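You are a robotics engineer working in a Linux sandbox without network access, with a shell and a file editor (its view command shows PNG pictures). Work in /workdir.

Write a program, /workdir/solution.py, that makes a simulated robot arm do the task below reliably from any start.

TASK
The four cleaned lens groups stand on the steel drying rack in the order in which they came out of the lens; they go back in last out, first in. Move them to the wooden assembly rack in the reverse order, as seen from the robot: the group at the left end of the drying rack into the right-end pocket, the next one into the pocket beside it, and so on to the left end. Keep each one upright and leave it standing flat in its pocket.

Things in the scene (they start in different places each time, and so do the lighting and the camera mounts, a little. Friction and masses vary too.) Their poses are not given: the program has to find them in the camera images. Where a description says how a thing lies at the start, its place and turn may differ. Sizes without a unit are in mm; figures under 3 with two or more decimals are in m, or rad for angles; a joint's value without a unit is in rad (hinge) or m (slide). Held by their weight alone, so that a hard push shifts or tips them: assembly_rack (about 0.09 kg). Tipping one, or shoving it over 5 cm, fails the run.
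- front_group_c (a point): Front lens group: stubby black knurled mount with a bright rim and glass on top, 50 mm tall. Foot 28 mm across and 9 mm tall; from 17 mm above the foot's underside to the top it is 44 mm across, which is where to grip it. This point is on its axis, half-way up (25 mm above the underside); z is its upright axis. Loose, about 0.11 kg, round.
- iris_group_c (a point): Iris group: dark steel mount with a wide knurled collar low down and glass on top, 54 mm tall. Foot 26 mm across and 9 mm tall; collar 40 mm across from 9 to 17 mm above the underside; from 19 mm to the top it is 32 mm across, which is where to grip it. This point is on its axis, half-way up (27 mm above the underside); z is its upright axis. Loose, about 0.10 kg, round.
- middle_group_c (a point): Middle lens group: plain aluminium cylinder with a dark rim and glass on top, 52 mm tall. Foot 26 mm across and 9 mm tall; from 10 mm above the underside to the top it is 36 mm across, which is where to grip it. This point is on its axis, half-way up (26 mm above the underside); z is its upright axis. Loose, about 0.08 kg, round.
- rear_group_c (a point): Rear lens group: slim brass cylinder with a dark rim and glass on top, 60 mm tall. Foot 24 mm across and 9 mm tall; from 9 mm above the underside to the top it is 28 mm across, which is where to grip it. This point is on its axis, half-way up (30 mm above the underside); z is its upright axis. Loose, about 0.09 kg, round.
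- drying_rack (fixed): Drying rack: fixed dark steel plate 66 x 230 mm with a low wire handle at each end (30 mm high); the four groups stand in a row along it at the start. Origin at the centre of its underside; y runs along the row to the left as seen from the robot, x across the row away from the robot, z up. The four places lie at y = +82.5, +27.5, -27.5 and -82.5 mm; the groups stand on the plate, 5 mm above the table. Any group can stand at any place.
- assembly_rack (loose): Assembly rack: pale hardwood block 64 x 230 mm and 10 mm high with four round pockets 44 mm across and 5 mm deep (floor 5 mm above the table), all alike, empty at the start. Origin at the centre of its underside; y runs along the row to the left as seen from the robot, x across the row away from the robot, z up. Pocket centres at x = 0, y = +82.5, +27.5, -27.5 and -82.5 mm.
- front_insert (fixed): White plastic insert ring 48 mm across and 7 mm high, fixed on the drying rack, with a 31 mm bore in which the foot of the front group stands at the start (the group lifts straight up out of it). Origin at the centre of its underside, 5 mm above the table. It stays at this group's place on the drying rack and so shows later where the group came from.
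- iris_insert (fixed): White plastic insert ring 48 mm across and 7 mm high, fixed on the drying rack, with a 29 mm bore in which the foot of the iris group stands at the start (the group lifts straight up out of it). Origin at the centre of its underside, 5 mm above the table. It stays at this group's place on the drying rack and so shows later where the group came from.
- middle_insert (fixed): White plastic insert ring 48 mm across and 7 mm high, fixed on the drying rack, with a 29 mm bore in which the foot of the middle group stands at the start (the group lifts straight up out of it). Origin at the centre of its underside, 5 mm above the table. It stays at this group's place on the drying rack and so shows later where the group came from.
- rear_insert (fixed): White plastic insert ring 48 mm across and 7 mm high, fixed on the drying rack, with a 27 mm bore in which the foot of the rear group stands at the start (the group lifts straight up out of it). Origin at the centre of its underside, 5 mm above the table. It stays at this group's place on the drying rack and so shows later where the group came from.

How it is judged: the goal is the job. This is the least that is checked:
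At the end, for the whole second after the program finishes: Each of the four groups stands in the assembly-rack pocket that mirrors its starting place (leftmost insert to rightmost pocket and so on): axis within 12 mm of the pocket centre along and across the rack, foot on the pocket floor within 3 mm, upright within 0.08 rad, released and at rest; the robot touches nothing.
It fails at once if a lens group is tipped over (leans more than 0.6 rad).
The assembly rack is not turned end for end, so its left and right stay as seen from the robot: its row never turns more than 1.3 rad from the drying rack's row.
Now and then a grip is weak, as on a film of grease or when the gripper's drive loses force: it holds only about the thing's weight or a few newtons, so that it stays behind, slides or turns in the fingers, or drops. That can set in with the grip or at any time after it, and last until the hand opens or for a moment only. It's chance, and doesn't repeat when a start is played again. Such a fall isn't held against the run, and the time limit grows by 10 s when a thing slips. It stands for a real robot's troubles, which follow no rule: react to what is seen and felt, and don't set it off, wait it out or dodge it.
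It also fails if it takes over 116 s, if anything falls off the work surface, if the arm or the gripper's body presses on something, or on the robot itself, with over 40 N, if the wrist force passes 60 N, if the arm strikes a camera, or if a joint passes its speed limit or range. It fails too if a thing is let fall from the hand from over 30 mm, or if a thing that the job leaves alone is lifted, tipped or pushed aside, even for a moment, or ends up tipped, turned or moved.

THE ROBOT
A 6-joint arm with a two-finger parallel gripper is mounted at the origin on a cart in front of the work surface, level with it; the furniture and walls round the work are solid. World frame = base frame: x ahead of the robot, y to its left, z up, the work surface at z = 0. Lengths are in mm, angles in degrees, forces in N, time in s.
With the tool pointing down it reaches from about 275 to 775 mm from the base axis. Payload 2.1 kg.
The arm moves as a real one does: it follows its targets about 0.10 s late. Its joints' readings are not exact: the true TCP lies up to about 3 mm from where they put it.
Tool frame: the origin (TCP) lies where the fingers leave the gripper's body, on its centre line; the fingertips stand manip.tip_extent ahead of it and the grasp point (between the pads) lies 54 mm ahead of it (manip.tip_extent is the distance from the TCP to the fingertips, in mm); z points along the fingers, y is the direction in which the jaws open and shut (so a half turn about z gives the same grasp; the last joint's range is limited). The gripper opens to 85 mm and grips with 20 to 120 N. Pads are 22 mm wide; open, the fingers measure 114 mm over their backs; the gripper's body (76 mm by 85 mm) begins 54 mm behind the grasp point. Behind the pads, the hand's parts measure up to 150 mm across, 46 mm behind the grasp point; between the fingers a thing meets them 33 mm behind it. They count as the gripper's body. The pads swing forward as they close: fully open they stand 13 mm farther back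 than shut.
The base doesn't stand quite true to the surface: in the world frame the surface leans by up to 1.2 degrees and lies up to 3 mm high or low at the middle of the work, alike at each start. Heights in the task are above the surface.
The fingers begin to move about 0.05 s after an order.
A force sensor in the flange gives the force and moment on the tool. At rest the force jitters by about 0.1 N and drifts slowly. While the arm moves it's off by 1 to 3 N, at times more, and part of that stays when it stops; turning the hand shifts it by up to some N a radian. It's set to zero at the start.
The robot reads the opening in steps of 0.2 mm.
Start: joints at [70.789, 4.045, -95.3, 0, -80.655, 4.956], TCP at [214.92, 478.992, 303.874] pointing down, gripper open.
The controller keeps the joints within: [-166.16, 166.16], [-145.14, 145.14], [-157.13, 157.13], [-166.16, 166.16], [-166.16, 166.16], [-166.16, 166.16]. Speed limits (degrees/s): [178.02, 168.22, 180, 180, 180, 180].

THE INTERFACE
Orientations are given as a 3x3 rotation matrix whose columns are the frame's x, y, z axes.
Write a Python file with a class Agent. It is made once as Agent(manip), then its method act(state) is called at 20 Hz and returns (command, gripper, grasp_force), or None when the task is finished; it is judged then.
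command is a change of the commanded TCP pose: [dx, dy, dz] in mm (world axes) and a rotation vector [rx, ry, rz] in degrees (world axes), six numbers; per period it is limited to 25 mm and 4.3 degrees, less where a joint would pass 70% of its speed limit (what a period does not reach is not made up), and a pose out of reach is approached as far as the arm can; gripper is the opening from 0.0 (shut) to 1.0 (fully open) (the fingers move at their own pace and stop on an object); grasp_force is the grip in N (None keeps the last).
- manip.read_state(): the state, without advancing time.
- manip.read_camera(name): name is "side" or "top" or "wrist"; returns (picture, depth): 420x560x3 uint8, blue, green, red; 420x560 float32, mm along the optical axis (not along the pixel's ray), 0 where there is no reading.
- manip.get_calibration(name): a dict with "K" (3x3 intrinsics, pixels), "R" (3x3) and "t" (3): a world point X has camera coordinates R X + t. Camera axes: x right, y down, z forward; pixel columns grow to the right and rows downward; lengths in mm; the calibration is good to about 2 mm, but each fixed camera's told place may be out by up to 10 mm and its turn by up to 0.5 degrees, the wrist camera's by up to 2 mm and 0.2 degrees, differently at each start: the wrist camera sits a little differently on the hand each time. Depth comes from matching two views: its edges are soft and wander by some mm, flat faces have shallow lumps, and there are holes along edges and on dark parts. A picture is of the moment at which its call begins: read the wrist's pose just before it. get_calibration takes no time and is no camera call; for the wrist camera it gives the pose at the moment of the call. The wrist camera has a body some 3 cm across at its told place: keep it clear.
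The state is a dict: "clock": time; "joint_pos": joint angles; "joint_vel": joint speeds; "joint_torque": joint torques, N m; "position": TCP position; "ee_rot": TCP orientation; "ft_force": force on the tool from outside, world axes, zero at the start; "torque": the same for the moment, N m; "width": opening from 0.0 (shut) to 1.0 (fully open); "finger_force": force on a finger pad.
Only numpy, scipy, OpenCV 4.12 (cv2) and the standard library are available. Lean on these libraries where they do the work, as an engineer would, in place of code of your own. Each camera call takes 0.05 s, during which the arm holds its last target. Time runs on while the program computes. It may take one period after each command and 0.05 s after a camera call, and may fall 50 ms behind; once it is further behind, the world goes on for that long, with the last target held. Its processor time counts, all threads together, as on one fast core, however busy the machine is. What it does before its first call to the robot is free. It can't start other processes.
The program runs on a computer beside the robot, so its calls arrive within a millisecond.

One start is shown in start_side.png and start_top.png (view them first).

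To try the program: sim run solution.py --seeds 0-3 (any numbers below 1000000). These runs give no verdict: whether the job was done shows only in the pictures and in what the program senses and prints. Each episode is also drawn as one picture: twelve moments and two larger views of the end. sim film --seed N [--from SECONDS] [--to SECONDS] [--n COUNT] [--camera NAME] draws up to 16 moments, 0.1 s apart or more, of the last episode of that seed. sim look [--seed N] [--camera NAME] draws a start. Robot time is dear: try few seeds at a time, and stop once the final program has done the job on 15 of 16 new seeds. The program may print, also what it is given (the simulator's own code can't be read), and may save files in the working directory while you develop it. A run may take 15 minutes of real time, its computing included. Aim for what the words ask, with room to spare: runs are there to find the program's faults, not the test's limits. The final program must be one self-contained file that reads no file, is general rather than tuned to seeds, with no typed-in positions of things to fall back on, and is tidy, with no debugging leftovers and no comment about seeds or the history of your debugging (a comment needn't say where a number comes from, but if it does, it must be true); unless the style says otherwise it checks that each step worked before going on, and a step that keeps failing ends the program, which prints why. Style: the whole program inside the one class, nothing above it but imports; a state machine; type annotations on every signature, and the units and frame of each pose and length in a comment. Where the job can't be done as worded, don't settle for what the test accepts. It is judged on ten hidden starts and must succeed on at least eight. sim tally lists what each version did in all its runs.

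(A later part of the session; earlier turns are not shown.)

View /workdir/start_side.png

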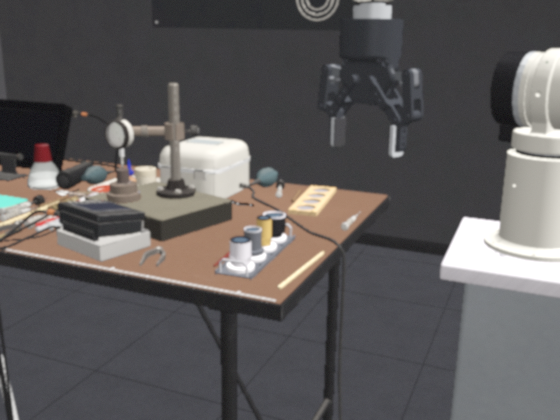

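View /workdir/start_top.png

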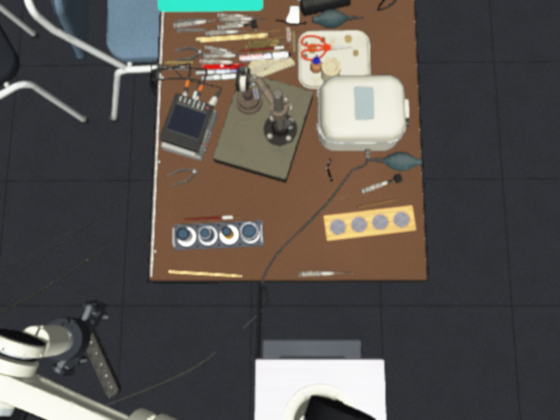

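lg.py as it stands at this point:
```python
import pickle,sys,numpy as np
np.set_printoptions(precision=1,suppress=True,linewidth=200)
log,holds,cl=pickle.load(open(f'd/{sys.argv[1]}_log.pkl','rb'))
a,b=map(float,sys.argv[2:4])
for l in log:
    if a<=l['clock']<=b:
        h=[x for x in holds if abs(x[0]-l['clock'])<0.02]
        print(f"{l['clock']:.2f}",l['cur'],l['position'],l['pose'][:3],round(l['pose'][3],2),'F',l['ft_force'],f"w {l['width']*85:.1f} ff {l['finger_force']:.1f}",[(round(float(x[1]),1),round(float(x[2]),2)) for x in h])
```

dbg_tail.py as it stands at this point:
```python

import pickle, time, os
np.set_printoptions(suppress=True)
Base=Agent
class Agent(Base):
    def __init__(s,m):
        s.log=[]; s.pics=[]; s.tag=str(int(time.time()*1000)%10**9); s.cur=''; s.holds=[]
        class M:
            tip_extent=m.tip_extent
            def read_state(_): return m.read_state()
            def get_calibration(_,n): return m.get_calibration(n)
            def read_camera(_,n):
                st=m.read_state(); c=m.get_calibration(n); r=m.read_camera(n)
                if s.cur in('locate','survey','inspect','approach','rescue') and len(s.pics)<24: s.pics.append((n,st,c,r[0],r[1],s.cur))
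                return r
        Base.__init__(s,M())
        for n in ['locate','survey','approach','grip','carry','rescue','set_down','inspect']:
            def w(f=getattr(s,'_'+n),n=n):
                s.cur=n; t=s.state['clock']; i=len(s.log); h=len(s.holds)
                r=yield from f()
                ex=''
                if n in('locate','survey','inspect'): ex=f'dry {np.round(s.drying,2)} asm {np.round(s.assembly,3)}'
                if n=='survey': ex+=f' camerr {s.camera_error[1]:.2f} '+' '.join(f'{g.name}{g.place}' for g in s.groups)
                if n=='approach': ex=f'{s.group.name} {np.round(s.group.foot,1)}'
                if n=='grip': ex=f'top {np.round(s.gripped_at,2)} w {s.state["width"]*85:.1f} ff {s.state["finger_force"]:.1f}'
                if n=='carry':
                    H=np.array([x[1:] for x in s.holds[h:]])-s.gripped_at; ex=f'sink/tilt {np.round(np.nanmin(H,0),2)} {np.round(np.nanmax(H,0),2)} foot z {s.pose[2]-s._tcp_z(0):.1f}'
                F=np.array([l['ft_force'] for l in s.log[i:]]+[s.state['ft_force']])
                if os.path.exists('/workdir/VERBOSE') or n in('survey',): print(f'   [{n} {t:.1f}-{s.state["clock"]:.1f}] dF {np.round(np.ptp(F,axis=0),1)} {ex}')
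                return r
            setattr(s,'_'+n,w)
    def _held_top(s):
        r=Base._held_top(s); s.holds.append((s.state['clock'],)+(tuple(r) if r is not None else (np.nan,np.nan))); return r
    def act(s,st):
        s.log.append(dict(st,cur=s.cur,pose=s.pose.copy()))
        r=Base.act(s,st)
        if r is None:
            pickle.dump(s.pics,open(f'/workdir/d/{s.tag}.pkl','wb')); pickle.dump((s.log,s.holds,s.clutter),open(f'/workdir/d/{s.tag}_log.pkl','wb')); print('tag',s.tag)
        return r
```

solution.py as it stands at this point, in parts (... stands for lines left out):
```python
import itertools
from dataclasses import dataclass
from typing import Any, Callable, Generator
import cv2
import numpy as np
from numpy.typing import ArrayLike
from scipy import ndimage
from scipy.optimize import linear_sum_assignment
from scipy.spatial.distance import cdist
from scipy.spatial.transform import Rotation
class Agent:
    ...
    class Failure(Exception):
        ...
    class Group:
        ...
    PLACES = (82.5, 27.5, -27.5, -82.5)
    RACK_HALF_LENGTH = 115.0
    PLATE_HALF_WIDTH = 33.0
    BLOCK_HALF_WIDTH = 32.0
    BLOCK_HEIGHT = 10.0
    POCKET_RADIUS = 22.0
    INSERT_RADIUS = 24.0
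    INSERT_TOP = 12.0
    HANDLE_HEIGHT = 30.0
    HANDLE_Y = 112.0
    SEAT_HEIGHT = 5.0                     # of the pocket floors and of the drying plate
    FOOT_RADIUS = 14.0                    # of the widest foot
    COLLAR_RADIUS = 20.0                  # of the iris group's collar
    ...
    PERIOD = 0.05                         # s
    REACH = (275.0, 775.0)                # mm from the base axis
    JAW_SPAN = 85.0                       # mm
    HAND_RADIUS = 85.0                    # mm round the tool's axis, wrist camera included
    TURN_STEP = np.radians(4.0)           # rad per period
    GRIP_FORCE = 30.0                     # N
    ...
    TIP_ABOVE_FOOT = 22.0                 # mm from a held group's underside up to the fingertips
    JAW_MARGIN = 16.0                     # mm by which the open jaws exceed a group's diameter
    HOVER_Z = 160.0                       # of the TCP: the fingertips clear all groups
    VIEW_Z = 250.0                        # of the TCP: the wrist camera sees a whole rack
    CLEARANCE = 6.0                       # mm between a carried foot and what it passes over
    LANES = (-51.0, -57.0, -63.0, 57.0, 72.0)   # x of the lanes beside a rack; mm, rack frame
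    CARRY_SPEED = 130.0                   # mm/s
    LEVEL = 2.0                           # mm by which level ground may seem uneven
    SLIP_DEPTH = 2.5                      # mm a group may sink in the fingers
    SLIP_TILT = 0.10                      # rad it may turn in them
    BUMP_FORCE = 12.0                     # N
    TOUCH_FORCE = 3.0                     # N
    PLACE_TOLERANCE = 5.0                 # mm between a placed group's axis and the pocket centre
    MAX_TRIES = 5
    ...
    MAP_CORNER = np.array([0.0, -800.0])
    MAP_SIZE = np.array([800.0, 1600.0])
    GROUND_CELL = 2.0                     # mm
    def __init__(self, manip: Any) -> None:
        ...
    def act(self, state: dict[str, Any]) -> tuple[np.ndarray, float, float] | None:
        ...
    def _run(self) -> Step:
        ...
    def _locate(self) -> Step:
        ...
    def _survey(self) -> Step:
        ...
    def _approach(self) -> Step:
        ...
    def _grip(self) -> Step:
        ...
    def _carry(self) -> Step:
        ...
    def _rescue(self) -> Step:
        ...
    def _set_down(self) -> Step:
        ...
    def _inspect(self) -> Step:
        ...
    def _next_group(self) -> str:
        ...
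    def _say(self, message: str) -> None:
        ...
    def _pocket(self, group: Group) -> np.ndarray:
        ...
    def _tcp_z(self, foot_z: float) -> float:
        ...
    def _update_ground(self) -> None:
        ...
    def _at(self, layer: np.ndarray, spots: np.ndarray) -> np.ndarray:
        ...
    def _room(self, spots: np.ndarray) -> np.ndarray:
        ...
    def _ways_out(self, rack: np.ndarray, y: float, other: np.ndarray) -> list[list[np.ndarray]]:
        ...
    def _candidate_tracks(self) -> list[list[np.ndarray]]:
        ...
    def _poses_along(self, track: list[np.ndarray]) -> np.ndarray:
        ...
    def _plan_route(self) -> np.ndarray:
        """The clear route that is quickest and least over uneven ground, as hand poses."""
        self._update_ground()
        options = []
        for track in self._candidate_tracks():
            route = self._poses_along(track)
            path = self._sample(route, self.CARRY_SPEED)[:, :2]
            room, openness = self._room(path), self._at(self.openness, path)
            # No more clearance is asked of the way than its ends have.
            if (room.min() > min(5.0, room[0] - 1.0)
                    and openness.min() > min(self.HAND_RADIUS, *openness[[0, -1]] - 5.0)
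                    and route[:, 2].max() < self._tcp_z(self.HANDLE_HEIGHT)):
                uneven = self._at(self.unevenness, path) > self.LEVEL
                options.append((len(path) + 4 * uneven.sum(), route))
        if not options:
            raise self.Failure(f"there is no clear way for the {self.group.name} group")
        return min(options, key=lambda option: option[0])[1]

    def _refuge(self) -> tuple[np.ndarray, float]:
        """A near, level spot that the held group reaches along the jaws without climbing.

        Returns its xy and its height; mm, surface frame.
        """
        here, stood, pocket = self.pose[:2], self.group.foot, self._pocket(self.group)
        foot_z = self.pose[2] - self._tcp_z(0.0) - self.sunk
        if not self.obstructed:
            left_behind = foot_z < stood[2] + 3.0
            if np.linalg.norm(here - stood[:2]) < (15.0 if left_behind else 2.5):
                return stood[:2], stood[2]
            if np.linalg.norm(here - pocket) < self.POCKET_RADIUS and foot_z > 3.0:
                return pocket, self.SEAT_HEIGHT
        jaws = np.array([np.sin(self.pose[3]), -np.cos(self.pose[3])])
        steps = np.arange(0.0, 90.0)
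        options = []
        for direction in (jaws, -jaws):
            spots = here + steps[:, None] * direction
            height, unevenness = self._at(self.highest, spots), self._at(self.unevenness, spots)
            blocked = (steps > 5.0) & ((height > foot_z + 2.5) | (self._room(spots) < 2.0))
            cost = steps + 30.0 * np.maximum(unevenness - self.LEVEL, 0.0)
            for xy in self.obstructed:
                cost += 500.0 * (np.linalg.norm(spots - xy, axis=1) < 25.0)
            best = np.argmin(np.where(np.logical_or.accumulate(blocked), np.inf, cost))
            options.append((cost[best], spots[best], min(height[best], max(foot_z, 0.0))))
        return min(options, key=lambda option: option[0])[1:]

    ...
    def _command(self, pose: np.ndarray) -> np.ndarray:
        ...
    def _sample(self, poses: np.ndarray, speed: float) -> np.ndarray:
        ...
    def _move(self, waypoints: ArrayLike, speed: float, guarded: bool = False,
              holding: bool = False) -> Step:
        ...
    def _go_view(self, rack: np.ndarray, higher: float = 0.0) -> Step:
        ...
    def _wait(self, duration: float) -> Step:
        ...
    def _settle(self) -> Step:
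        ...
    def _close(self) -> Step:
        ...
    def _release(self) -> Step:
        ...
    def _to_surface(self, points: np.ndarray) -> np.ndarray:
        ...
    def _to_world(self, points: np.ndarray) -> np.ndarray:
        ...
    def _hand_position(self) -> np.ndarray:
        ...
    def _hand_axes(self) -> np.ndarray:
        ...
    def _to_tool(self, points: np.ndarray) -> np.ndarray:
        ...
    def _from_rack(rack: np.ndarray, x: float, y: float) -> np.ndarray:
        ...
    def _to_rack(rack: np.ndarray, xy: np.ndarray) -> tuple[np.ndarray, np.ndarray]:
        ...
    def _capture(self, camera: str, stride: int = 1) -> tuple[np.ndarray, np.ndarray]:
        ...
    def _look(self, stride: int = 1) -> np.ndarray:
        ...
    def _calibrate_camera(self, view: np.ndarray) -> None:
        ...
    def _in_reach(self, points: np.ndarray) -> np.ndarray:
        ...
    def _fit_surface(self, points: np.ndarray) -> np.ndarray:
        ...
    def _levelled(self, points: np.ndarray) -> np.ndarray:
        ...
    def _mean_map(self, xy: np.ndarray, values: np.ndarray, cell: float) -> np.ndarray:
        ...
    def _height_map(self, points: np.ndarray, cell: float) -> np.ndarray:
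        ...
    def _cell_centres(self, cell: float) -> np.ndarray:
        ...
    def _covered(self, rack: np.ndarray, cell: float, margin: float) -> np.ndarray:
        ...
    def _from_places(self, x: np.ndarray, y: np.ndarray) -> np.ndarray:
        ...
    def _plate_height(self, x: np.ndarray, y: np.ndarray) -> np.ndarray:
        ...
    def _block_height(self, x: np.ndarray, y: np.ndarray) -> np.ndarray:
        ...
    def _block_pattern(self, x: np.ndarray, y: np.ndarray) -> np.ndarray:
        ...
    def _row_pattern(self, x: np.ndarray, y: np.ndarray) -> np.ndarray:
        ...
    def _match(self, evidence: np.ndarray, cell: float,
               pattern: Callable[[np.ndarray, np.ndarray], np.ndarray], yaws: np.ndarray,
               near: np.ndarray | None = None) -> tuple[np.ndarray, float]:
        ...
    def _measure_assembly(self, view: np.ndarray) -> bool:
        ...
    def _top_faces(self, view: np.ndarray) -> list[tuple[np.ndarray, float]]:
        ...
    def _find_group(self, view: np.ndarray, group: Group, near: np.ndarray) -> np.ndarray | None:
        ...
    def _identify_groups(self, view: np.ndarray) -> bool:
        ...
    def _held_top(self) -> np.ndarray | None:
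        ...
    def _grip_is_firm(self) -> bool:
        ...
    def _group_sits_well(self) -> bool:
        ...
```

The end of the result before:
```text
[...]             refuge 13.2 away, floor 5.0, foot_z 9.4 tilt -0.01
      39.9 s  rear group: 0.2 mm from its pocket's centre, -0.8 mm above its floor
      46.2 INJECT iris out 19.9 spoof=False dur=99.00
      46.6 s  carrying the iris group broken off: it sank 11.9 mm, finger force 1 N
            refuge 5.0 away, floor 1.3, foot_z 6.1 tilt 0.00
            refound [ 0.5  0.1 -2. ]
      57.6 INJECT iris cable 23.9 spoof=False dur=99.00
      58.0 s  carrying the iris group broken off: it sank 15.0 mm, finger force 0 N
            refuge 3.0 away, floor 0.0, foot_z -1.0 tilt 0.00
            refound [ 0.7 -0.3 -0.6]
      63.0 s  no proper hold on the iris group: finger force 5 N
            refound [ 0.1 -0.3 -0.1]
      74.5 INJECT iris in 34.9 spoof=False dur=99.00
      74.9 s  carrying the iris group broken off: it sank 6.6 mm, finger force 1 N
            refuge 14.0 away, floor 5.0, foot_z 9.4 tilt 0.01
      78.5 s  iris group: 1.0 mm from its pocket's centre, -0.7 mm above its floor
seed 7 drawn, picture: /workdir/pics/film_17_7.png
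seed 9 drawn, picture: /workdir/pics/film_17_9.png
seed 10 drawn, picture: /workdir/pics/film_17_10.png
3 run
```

```bash
cd /workdir; sim film --seed 7 --from 86.6 --to 89.6 --n 16 --camera wrist; sim film --seed 9 --from 10.2 --to 11.7 --n 12 --camera wrist; python3 lg.py 216186037 86.6 89
```

View /workdir/pics/part_5_7.png

View /workdir/pics/part_6_9.png

```text
picture: /workdir/pics/part_5_7.png
picture: /workdir/pics/part_6_9.png
86.64 carry [ 465.9 -137.3  112.9] [ 477.1 -136.4  111.1] 1.66 F [-2.6  0.2 -1.9] w 43.0 ff 30.6 [(44.6, 0.0)]
86.74 carry [ 475.4 -136.6  113. ] [ 483.6 -135.8  111.1] 1.66 F [-0.4 -0.2 -1.4] w 43.0 ff 30.6 []
86.79 carry [ 478.9 -136.1  112.8] [ 490.1 -135.3  111.1] 1.66 F [-2.3  0.1 -1.6] w 43.0 ff 30.6 [(44.6, 0.0)]
86.89 carry [ 488.2 -135.4  113.1] [ 496.5 -134.7  111.1] 1.66 F [-1.3  0.7  0.2] w 44.3 ff 0.1 []
86.94 rescue [ 491.6 -135.   112.9] [ 496.5 -134.7  111.1] 1.66 F [-1.9  0.1 -0.3] w 44.3 ff 0.5 []
86.99 rescue [ 494.5 -134.7  112.9] [ 496.5 -134.7  111.1] 1.66 F [-1.   1.2  1.4] w 44.3 ff 0.7 []
87.04 rescue [ 495.5 -134.6  112.7] [ 496.5 -134.7  111.1] 1.66 F [-1.5  0.9  1.8] w 44.3 ff 1.3 []
87.09 rescue [ 495.5 -134.6  112.7] [ 496.5 -134.7  111.1] 1.66 F [-2.   1.   1.2] w 44.3 ff 1.4 []
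87.14 rescue [ 495.6 -134.6  112.9] [ 496.5 -134.7  111.1] 1.66 F [-2.4  0.8 -1.3] w 44.3 ff 1.1 [(55.1, -0.0)]
87.24 rescue [ 495.7 -134.6  113.4] [ 496.8 -134.7  111.1] 1.66 F [-2.2  0.7 -1.8] w 44.3 ff 1.0 []
87.29 rescue [ 495.7 -134.6  113.4] [ 497.4 -134.6  111.1] 1.66 F [-1.5  0.5 -1.7] w 44.3 ff 1.0 []
87.34 rescue [ 495.7 -134.6  113.4] [ 498.2 -134.6  111.1] 1.66 F [-1.8  0.9 -1.8] w 44.3 ff 1.0 []
87.39 rescue [ 496.1 -134.7  113.6] [ 499.4 -134.5  111.1] 1.66 F [-2.   0.5 -1.4] w 44.3 ff 1.0 []
87.44 rescue [ 497.1 -134.7  113.7] [ 500.8 -134.3  111.1] 1.66 F [-1.3  0.4 -1.4] w 44.3 ff 1.0 []
87.49 rescue [ 498.5 -134.7  113.8] [ 502.5 -134.2  111.1] 1.66 F [-1.7  1.1 -1.1] w 44.3 ff 1.0 []
87.54 rescue [ 500.1 -134.6  113.8] [ 504.5 -134.   111.1] 1.66 F [-1.9  0.8 -1. ] w 44.3 ff 1.0 []
87.59 rescue [ 501.9 -134.4  113.7] [ 506.5 -133.8  111.1] 1.66 F [-2.3  1.7 -1.2] w 44.3 ff 1.0 []
87.64 rescue [ 503.9 -134.2  113.5] [ 508.5 -133.7  111.1] 1.66 F [-1.3  1.8 -1.2] w 44.3 ff 1.0 []
87.69 rescue [ 505.9 -134.   113.4] [ 510.2 -133.5  111.1] 1.66 F [-1.3  0.5 -0.5] w 44.3 ff 1.0 []
87.74 rescue [ 507.8 -133.8  113.4] [ 511.6 -133.4  111.1] 1.66 F [-1.5  0.8  1.1] w 44.3 ff 1.0 []
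87.79 rescue [ 509.5 -133.6  113.4] [ 512.8 -133.3  111.1] 1.66 F [-0.9  0.3  0.1] w 44.3 ff 0.6 []
87.84 rescue [ 510.8 -133.4  113.3] [ 513.6 -133.2  111.1] 1.66 F [-1.2  0.5 -0.1] w 44.3 ff 0.3 []
87.89 rescue [ 511.8 -133.3  113.3] [ 514.2 -133.2  111.1] 1.66 F [-1.1  0.9 -0.1] w 44.3 ff 0.0 []
87.94 rescue [ 512.6 -133.3  113.3] [ 514.5 -133.1  111.1] 1.66 F [-1.5  0.3  0.1] w 44.3 ff 0.0 []
87.99 rescue [ 513.1 -133.3  113.3] [ 514.5 -133.1  111.1] 1.66 F [-1.5  0.  -0.3] w 44.3 ff 0.0 []
88.04 rescue [ 513.3 -133.2  113.4] [ 514.5 -133.1  111.1] 1.66 F [-1.7  0.3 -0.1] w 44.3 ff 0.0 []
88.09 rescue [ 513.3 -133.2  113.4] [ 514.5 -133.1  111.1] 1.66 F [-1.8  0.4 -0.2] w 44.3 ff 0.0 []
88.14 rescue [ 513.3 -133.2  113.4] [ 514.5 -133.1  111.1] 1.66 F [-1.3  0.3 -0.4] w 44.3 ff 0.0 []
88.19 rescue [ 513.3 -133.2  113.4] [ 514.5 -133.1  111.1] 1.66 F [-1.8  0.8 -0.4] w 44.3 ff 0.0 [(55.1, 0.01)]
88.29 set_down [ 513.3 -133.2  113.4] [ 514.5 -133.1  110.1] 1.66 F [-1.8  0.7 -0.3] w 44.3 ff 0.0 []
88.34 set_down [ 513.3 -133.2  113.3] [ 514.5 -133.1  109.3] 1.66 F [-1.7  0.5  0.1] w 44.3 ff 0.1 []
88.39 set_down [ 513.5 -133.3  112.9] [ 514.5 -133.1  108.7] 1.66 F [-1.6  0.3  1.1] w 44.3 ff 0.4 []
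88.44 set_down [ 513.6 -133.3  112.3] [ 514.5 -133.1  108.2] 1.66 F [-1.5  0.6  1.7] w 44.3 ff 0.7 []
88.49 set_down [ 513.7 -133.3  111.7] [ 514.5 -133.1  107.8] 1.66 F [-2.   0.8  1.2] w 44.3 ff 0.6 []
88.54 set_down [ 513.8 -133.3  111.1] [ 514.5 -133.1  107.5] 1.66 F [-1.6  0.2  1.5] w 44.3 ff 0.6 []
88.59 set_down [ 513.8 -133.4  110.6] [ 514.5 -133.1  107.2] 1.66 F [-1.2  0.4  1.2] w 44.3 ff 0.4 []
88.64 set_down [ 513.7 -133.3  110.1] [ 514.5 -133.1  106.9] 1.66 F [-1.   0.4  0.9] w 44.3 ff 0.3 []
88.69 set_down [ 513.7 -133.3  109.7] [ 514.5 -133.1  106.6] 1.66 F [-0.8  0.6  0.2] w 44.3 ff 0.2 []
88.74 set_down [ 513.6 -133.3  109.4] [ 514.5 -133.1  106.3] 1.66 F [-0.7  0.3  0.5] w 44.3 ff 0.2 []
88.79 set_down [ 513.5 -133.3  109. ] [ 514.5 -133.1  106. ] 1.66 F [-1.   0.6 -0.1] w 44.3 ff 0.1 []
88.84 set_down [ 513.5 -133.3  108.7] [ 514.5 -133.1  105.7] 1.66 F [-0.8  0.5  0.1] w 44.3 ff 0.1 []
88.89 set_down [ 513.5 -133.3  108.4] [ 514.5 -133.1  105.4] 1.66 F [-1.   0.4  0.3] w 44.3 ff 0.1 []
88.94 set_down [ 513.5 -133.3  108.1] [ 514.5 -133.1  105.1] 1.66 F [-1.3  0.2  0.7] w 44.3 ff 0.2 []
88.99 set_down [ 513.5 -133.3  107.8] [ 514.5 -133.1  104.8] 1.66 F [-1.1  0.3  0.6] w 44.3 ff 0.2 []
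```

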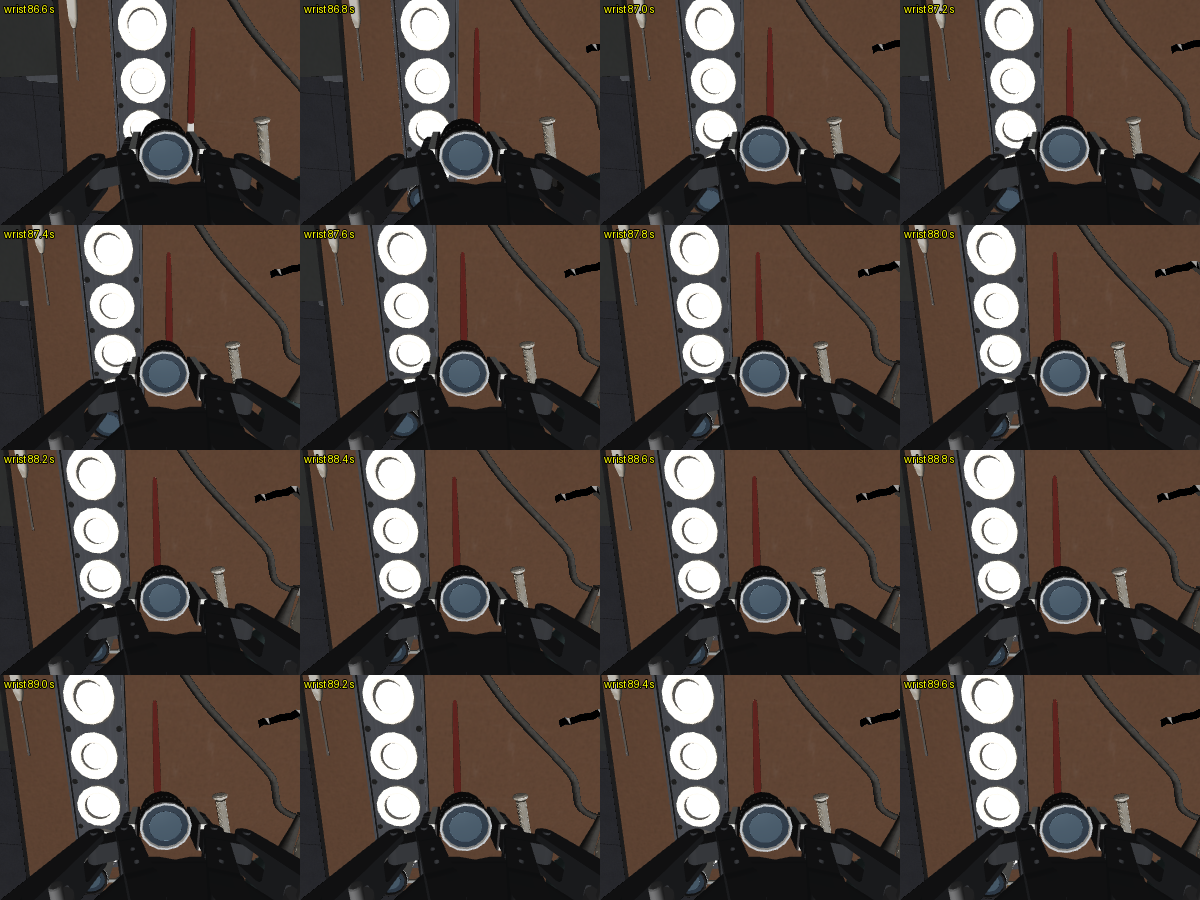

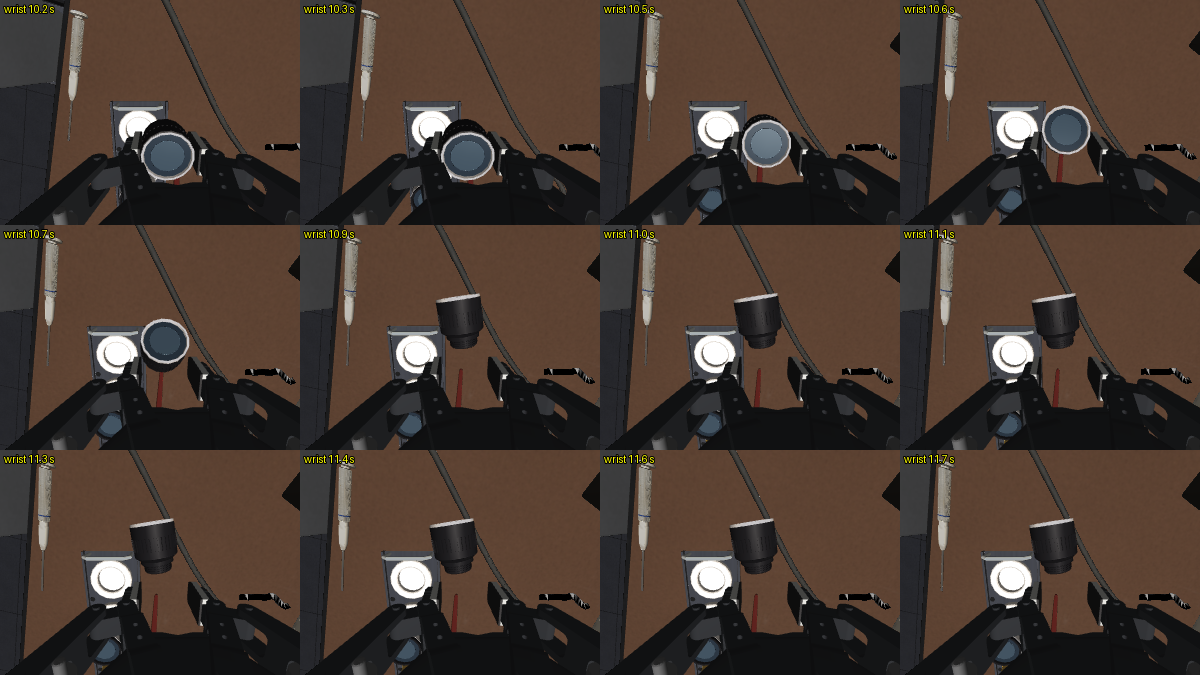

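```bash
cd /workdir; python3 - <<'E'
s=open('solution.py').read()
def rep(a,b):
    global s
    assert s.count(a)==1,a
    s=s.replace(a,b)
rep('''                uneven = self._at(self.unevenness, path) > self.LEVEL
                options.append((len(path) + 4 * uneven.sum(), route))
''','''                risk = np.clip(self._at(self.unevenness, path) - self.LEVEL, 0.0, 4.0)
                options.append((len(path) + 4.0 * risk.sum(), route))
''')
rep('''            cost = steps + 30.0''','''            # A dragged foot trails the hand, so the last few mm have to be level too.
            unevenness = ndimage.maximum_filter1d(unevenness, 7, origin=2, mode="nearest")
            cost = steps + 30.0''')
open('solution.py','w').write(s)
s=open('dbg_tail.py').read()
s=s.replace("if n=='carry':","if n=='carry' and len(s.holds)>h:")
open('dbg_tail.py','w').write(s)
from scipy import ndimage;import numpy as np
print(ndimage.maximum_filter1d(np.r_[np.zeros(8),1,np.zeros(8)],7,origin=2))
E
python3 off2.py | cut -c1-170;  cat solution.py dbg_tail.py inj_tail.py > inj.py; sim run inj.py --seeds 11-12
```

View /workdir/m.png

```text
[0. 0. 0. 0. 0. 0. 0. 1. 1. 1. 1. 1. 1. 1. 0. 0. 0.]
d/214430332.pkl [(0.91, 0.53), (0.55, 0.19), 0.8, 0.82] [(0.07, 97, 8, 18), (0.07, 114, 13, 18), (0.07, 131, 12, 18), (0.06, 146, 8, 18)]
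d/214888181.pkl [(0.9, 0.54), (0.54, 0.2), 0.81, 0.82] [(0.06, 102, 6, 18), (0.05, 140, 9, 18), (0.06, 156, 9, 18), (0.05, 173, 7, 18)]
d/214888189.pkl [(0.9, 0.54), (0.53, 0.2), 0.8, 0.83] [(0.05, 157, 8, 18), (0.06, 139, 11, 18), (0.06, 124, 13, 18), (0.06, 106, 8, 18)]
d/214888409.pkl [(0.92, 0.52), (0.56, 0.2), 0.81, 0.83] [(0.07, 152, 8, 18), (0.07, 136, 15, 18), (0.06, 121, 14, 18), (0.07, 109, 5, 18)]
d/214888608.pkl [(0.87, 0.53), (0.55, 0.2), 0.79, 0.82] [(0.05, 103, 8, 18), (0.05, 126, 9, 18), (0.05, 150, 9, 18), (0.05, 166, 6, 18)]
d/215202373.pkl [(0.92, 0.54), (0.54, 0.19), 0.78, 0.8] [(0.05, 153, 5, 18), (0.05, 138, 13, 18), (0.05, 125, 15, 18), (0.05, 115, 7, 18)]
d/215202431.pkl [(0.91, 0.55), (0.54, 0.19), 0.82, 0.83] [(0.05, 111, 8, 18), (0.06, 128, 13, 18), (0.06, 144, 13, 18), (0.06, 161, 8, 18)]
d/215758030.pkl [(0.91, 0.55), (0.54, 0.19), 0.82, 0.83] [(0.05, 111, 8, 18), (0.06, 128, 13, 18), (0.06, 144, 12, 18), (0.06, 162, 8, 18)]
d/215758462.pkl [(0.92, 0.54), (0.5, 0.19), 0.81, 0.83] [(0.06, 117, 6, 18), (0.06, 132, 13, 18), (0.06, 145, 15, 18), (0.06, 164, 8, 18)]
d/216185866.pkl [(0.92, 0.54), (0.5, 0.19), 0.81, 0.83] [(0.06, 116, 6, 18), (0.06, 132, 13, 18), (0.06, 148, 15, 18), (0.06, 164, 8, 18)]
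d/216186037.pkl [(0.91, 0.55), (0.54, 0.19), 0.82, 0.83] [(0.06, 111, 8, 18), (0.06, 128, 13, 18), (0.06, 144, 12, 18), (0.06, 162, 8, 18)]
seed 11: stopped at 116.01 s: out of time (116.01 s, 1.22 s of it while the program computed)
  peaks (forces smoothed over 0.04 s; joint_speed as a share of its limit): {'wrist_N': 12.45, 'joint_speed': 0.37}
  printed:
       [survey 0.0-5.7] dF [3.4 3.4 3. ] dry [524.36 266.18   0.02] asm [ 410.5   -107.5      0.052] camerr 0.78 front1 iris3 middle2 rear0
      10.5 INJECT rear out 1.5 spoof=True dur=99.00
      11.0 s  carrying the rear group broken off: it sank 6.8 mm, finger force 0 N
            refuge 33.0 away, floor 0.4, foot_z 11.2 tilt 0.01
            refound [ 0.9  0.3 -0.6]
      22.4 INJECT rear cable 17.4 spoof=True dur=99.00
      22.9 s  carrying the rear group broken off: it sank 13.2 mm, finger force 1 N
            refuge 0.0 away, floor 0.0, foot_z -0.4 tilt -0.08
            refound [ 6.   2.2 -0.7]
      27.2 s  no proper hold on the rear group: finger force 5 N
            refound [-0.  -0.3 -0. ]
      37.5 INJECT rear in 35.9 spoof=False dur=99.00
      37.9 s  carrying the rear group broken off: it sank 7.6 mm, finger force 1 N
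            refuge 12.5 away, floor 5.0, foot_z 8.4 tilt 0.00
      41.5 s  rear group: 2.8 mm from its pocket's centre, -0.7 mm above its floor
      47.6 INJECT front out 26.5 spoof=False dur=99.00
      48.0 s  carrying the front group broken off: it sank 19.0 mm, finger force 0 N
            refuge 0.0 away, floor 0.0, foot_z -1.1 tilt -0.00
            refound [ 0.3  1.1 -0.5]
      57.2 INJECT front cable 25.0 spoof=True dur=0.15
      57.7 s  carrying the front group broken off: it sank 13.6 mm, finger force 31 N
            refuge 0.0 away, floor 0.0, foot_z -0.9 tilt 0.00
            refound [ 1.  -0.3 -0.8]
      67.7 INJECT front in 18.9 spoof=False dur=99.00
      68.0 s  carrying the front group broken off: it sank 12.0 mm, finger force 0 N
            refuge 4.3 away, floor 5.0, foot_z 4.0 tilt 0.01
      71.4 s  front group: 1.1 mm from its pocket's centre, -0.8 mm above its floor
      77.1 INJECT middle out 4.0 spoof=True dur=0.13
      77.6 s  carrying the middle group broken off: it sank 7.1 mm, finger force 30 N
            refuge 22.0 away, floor 0.3, foot_z 10.9 tilt -0.00
            refound [ 1.1  0.3 -0.7]
      88.2 INJECT middle cable 23.8 spoof=True dur=0.14
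      88.7 s  carrying the middle group broken off: it sank 13.6 mm, finger force 30 N
            refuge 0.0 away, floor 0.0, foot_z -0.9 tilt 0.00
            refound [ 0.9 -0.4 -0.8]
      97.9 INJECT middle in 38.6 spoof=True dur=99.00
      98.4 s  carrying the middle group broken off: it sank 7.3 mm, finger force 2 N
            refuge 10.8 away, floor 5.0, foot_z 8.7 tilt -0.00
     101.9 s  middle group: 1.6 mm from its pocket's centre, -0.7 mm above its floor
     107.3 INJECT iris out 25.2 spoof=False dur=99.00
     107.7 s  carrying the iris group broken off: it sank 18.8 mm, finger force 0 N
            refuge 0.0 away, floor 0.0, foot_z -0.9 tilt -0.00
            refound [ 0.6  1.9 -0.6]
     115.8 INJECT iris cable 20.9 spoof=True dur=99.00
seed 12: ran (97.17 s, 0.78 s of it while the program computed)
  peaks (forces smoothed over 0.04 s; joint_speed as a share of its limit): {'wrist_N': 20.16, 'joint_speed': 0.37}
  printed:
       [survey 0.0-4.9] dF [2.5 3.5 2.1] dry [ 444.7  -137.74    0.07] asm [488.5   298.5     0.052] camerr 0.12 front0 iris1 middle2 rear3
       9.4 INJECT front out 3.4 spoof=False dur=0.14
       9.8 s  carrying the front group broken off: it sank 7.2 mm, finger force 29 N
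            refuge 49.0 away, floor 0.2, foot_z 10.8 tilt -0.00
            refound [-0.2  0.1 -1.1]
      19.7 INJECT front cable 23.0 spoof=True dur=99.00
      20.1 s  carrying the front group broken off: it sank 13.8 mm, finger force 0 N
            refuge 0.0 away, floor 0.0, foot_z -1.1 tilt 0.01
            refound [ 0.   0.2 -0.9]
      30.0 INJECT front in 30.2 spoof=True dur=99.00
      30.5 s  carrying the front group broken off: it sank 11.5 mm, finger force 0 N
            refuge 6.3 away, floor 5.0, foot_z 4.5 tilt 0.00
      34.0 s  front group: 1.4 mm from its pocket's centre, -0.8 mm above its floor
      38.8 s  carrying the iris group broken off: it sank 4.8 mm, finger force 35 N
            refuge 0.0 away, floor 4.3, foot_z 12.3 tilt 0.00
            refound [-0.2  0.2 -0.1]
      43.5 s  no proper hold on the iris group: finger force 2 N
            refound [-0.1 -0.3  0. ]
      48.5 INJECT iris out 7.6 spoof=True dur=99.00
      49.0 s  carrying the iris group broken off: it sank 6.6 mm, finger force 3 N
            refuge 43.0 away, floor 0.3, foot_z 11.4 tilt 0.00
            refound [-0.3  0.2 -1.1]
      59.8 INJECT iris cable 15.7 spoof=False dur=99.00
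      60.1 s  carrying the iris group broken off: it sank 14.2 mm, finger force 0 N
            refuge 0.0 away, floor 0.0, foot_z -1.0 tilt 0.01
            refound [ 0.2  0.1 -0.7]
      71.0 INJECT iris in 38.7 spoof=False dur=0.10
      71.4 s  carrying the iris group broken off: it sank 6.5 mm, finger force 30 N
            refuge 17.5 away, floor 5.0, foot_z 9.5 tilt 0.00
      75.6 s  iris group: 1.1 mm from its pocket's centre, -0.7 mm above its floor
      81.4 INJECT middle out 2.8 spoof=False dur=99.00
      81.8 s  carrying the middle group broken off: it sank 7.4 mm, finger force 0 N
            refuge 37.0 away, floor 0.6, foot_z 10.6 tilt 0.01
            refound [ 0.2 -0.2 -1.3]
      91.6 INJECT middle cable 1.6 spoof=True dur=99.00
      92.1 s  carrying the middle group broken off: it sank 37.5 mm, finger force 0 N
            refuge 0.0 away, floor 0.0, foot_z -21.2 tilt -0.06
            refound None
            refound None
            refound None
            refound None
            refound None
            refound None
            refound None
            refound None
      95.9 s  stopped in APPROACH: the middle group does not stand upright where it was left
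    tag 216449381
seed 11 drawn, picture: /workdir/pics/film_19_11.png
seed 12 drawn, picture: /workdir/pics/film_19_12.png
2 run
```

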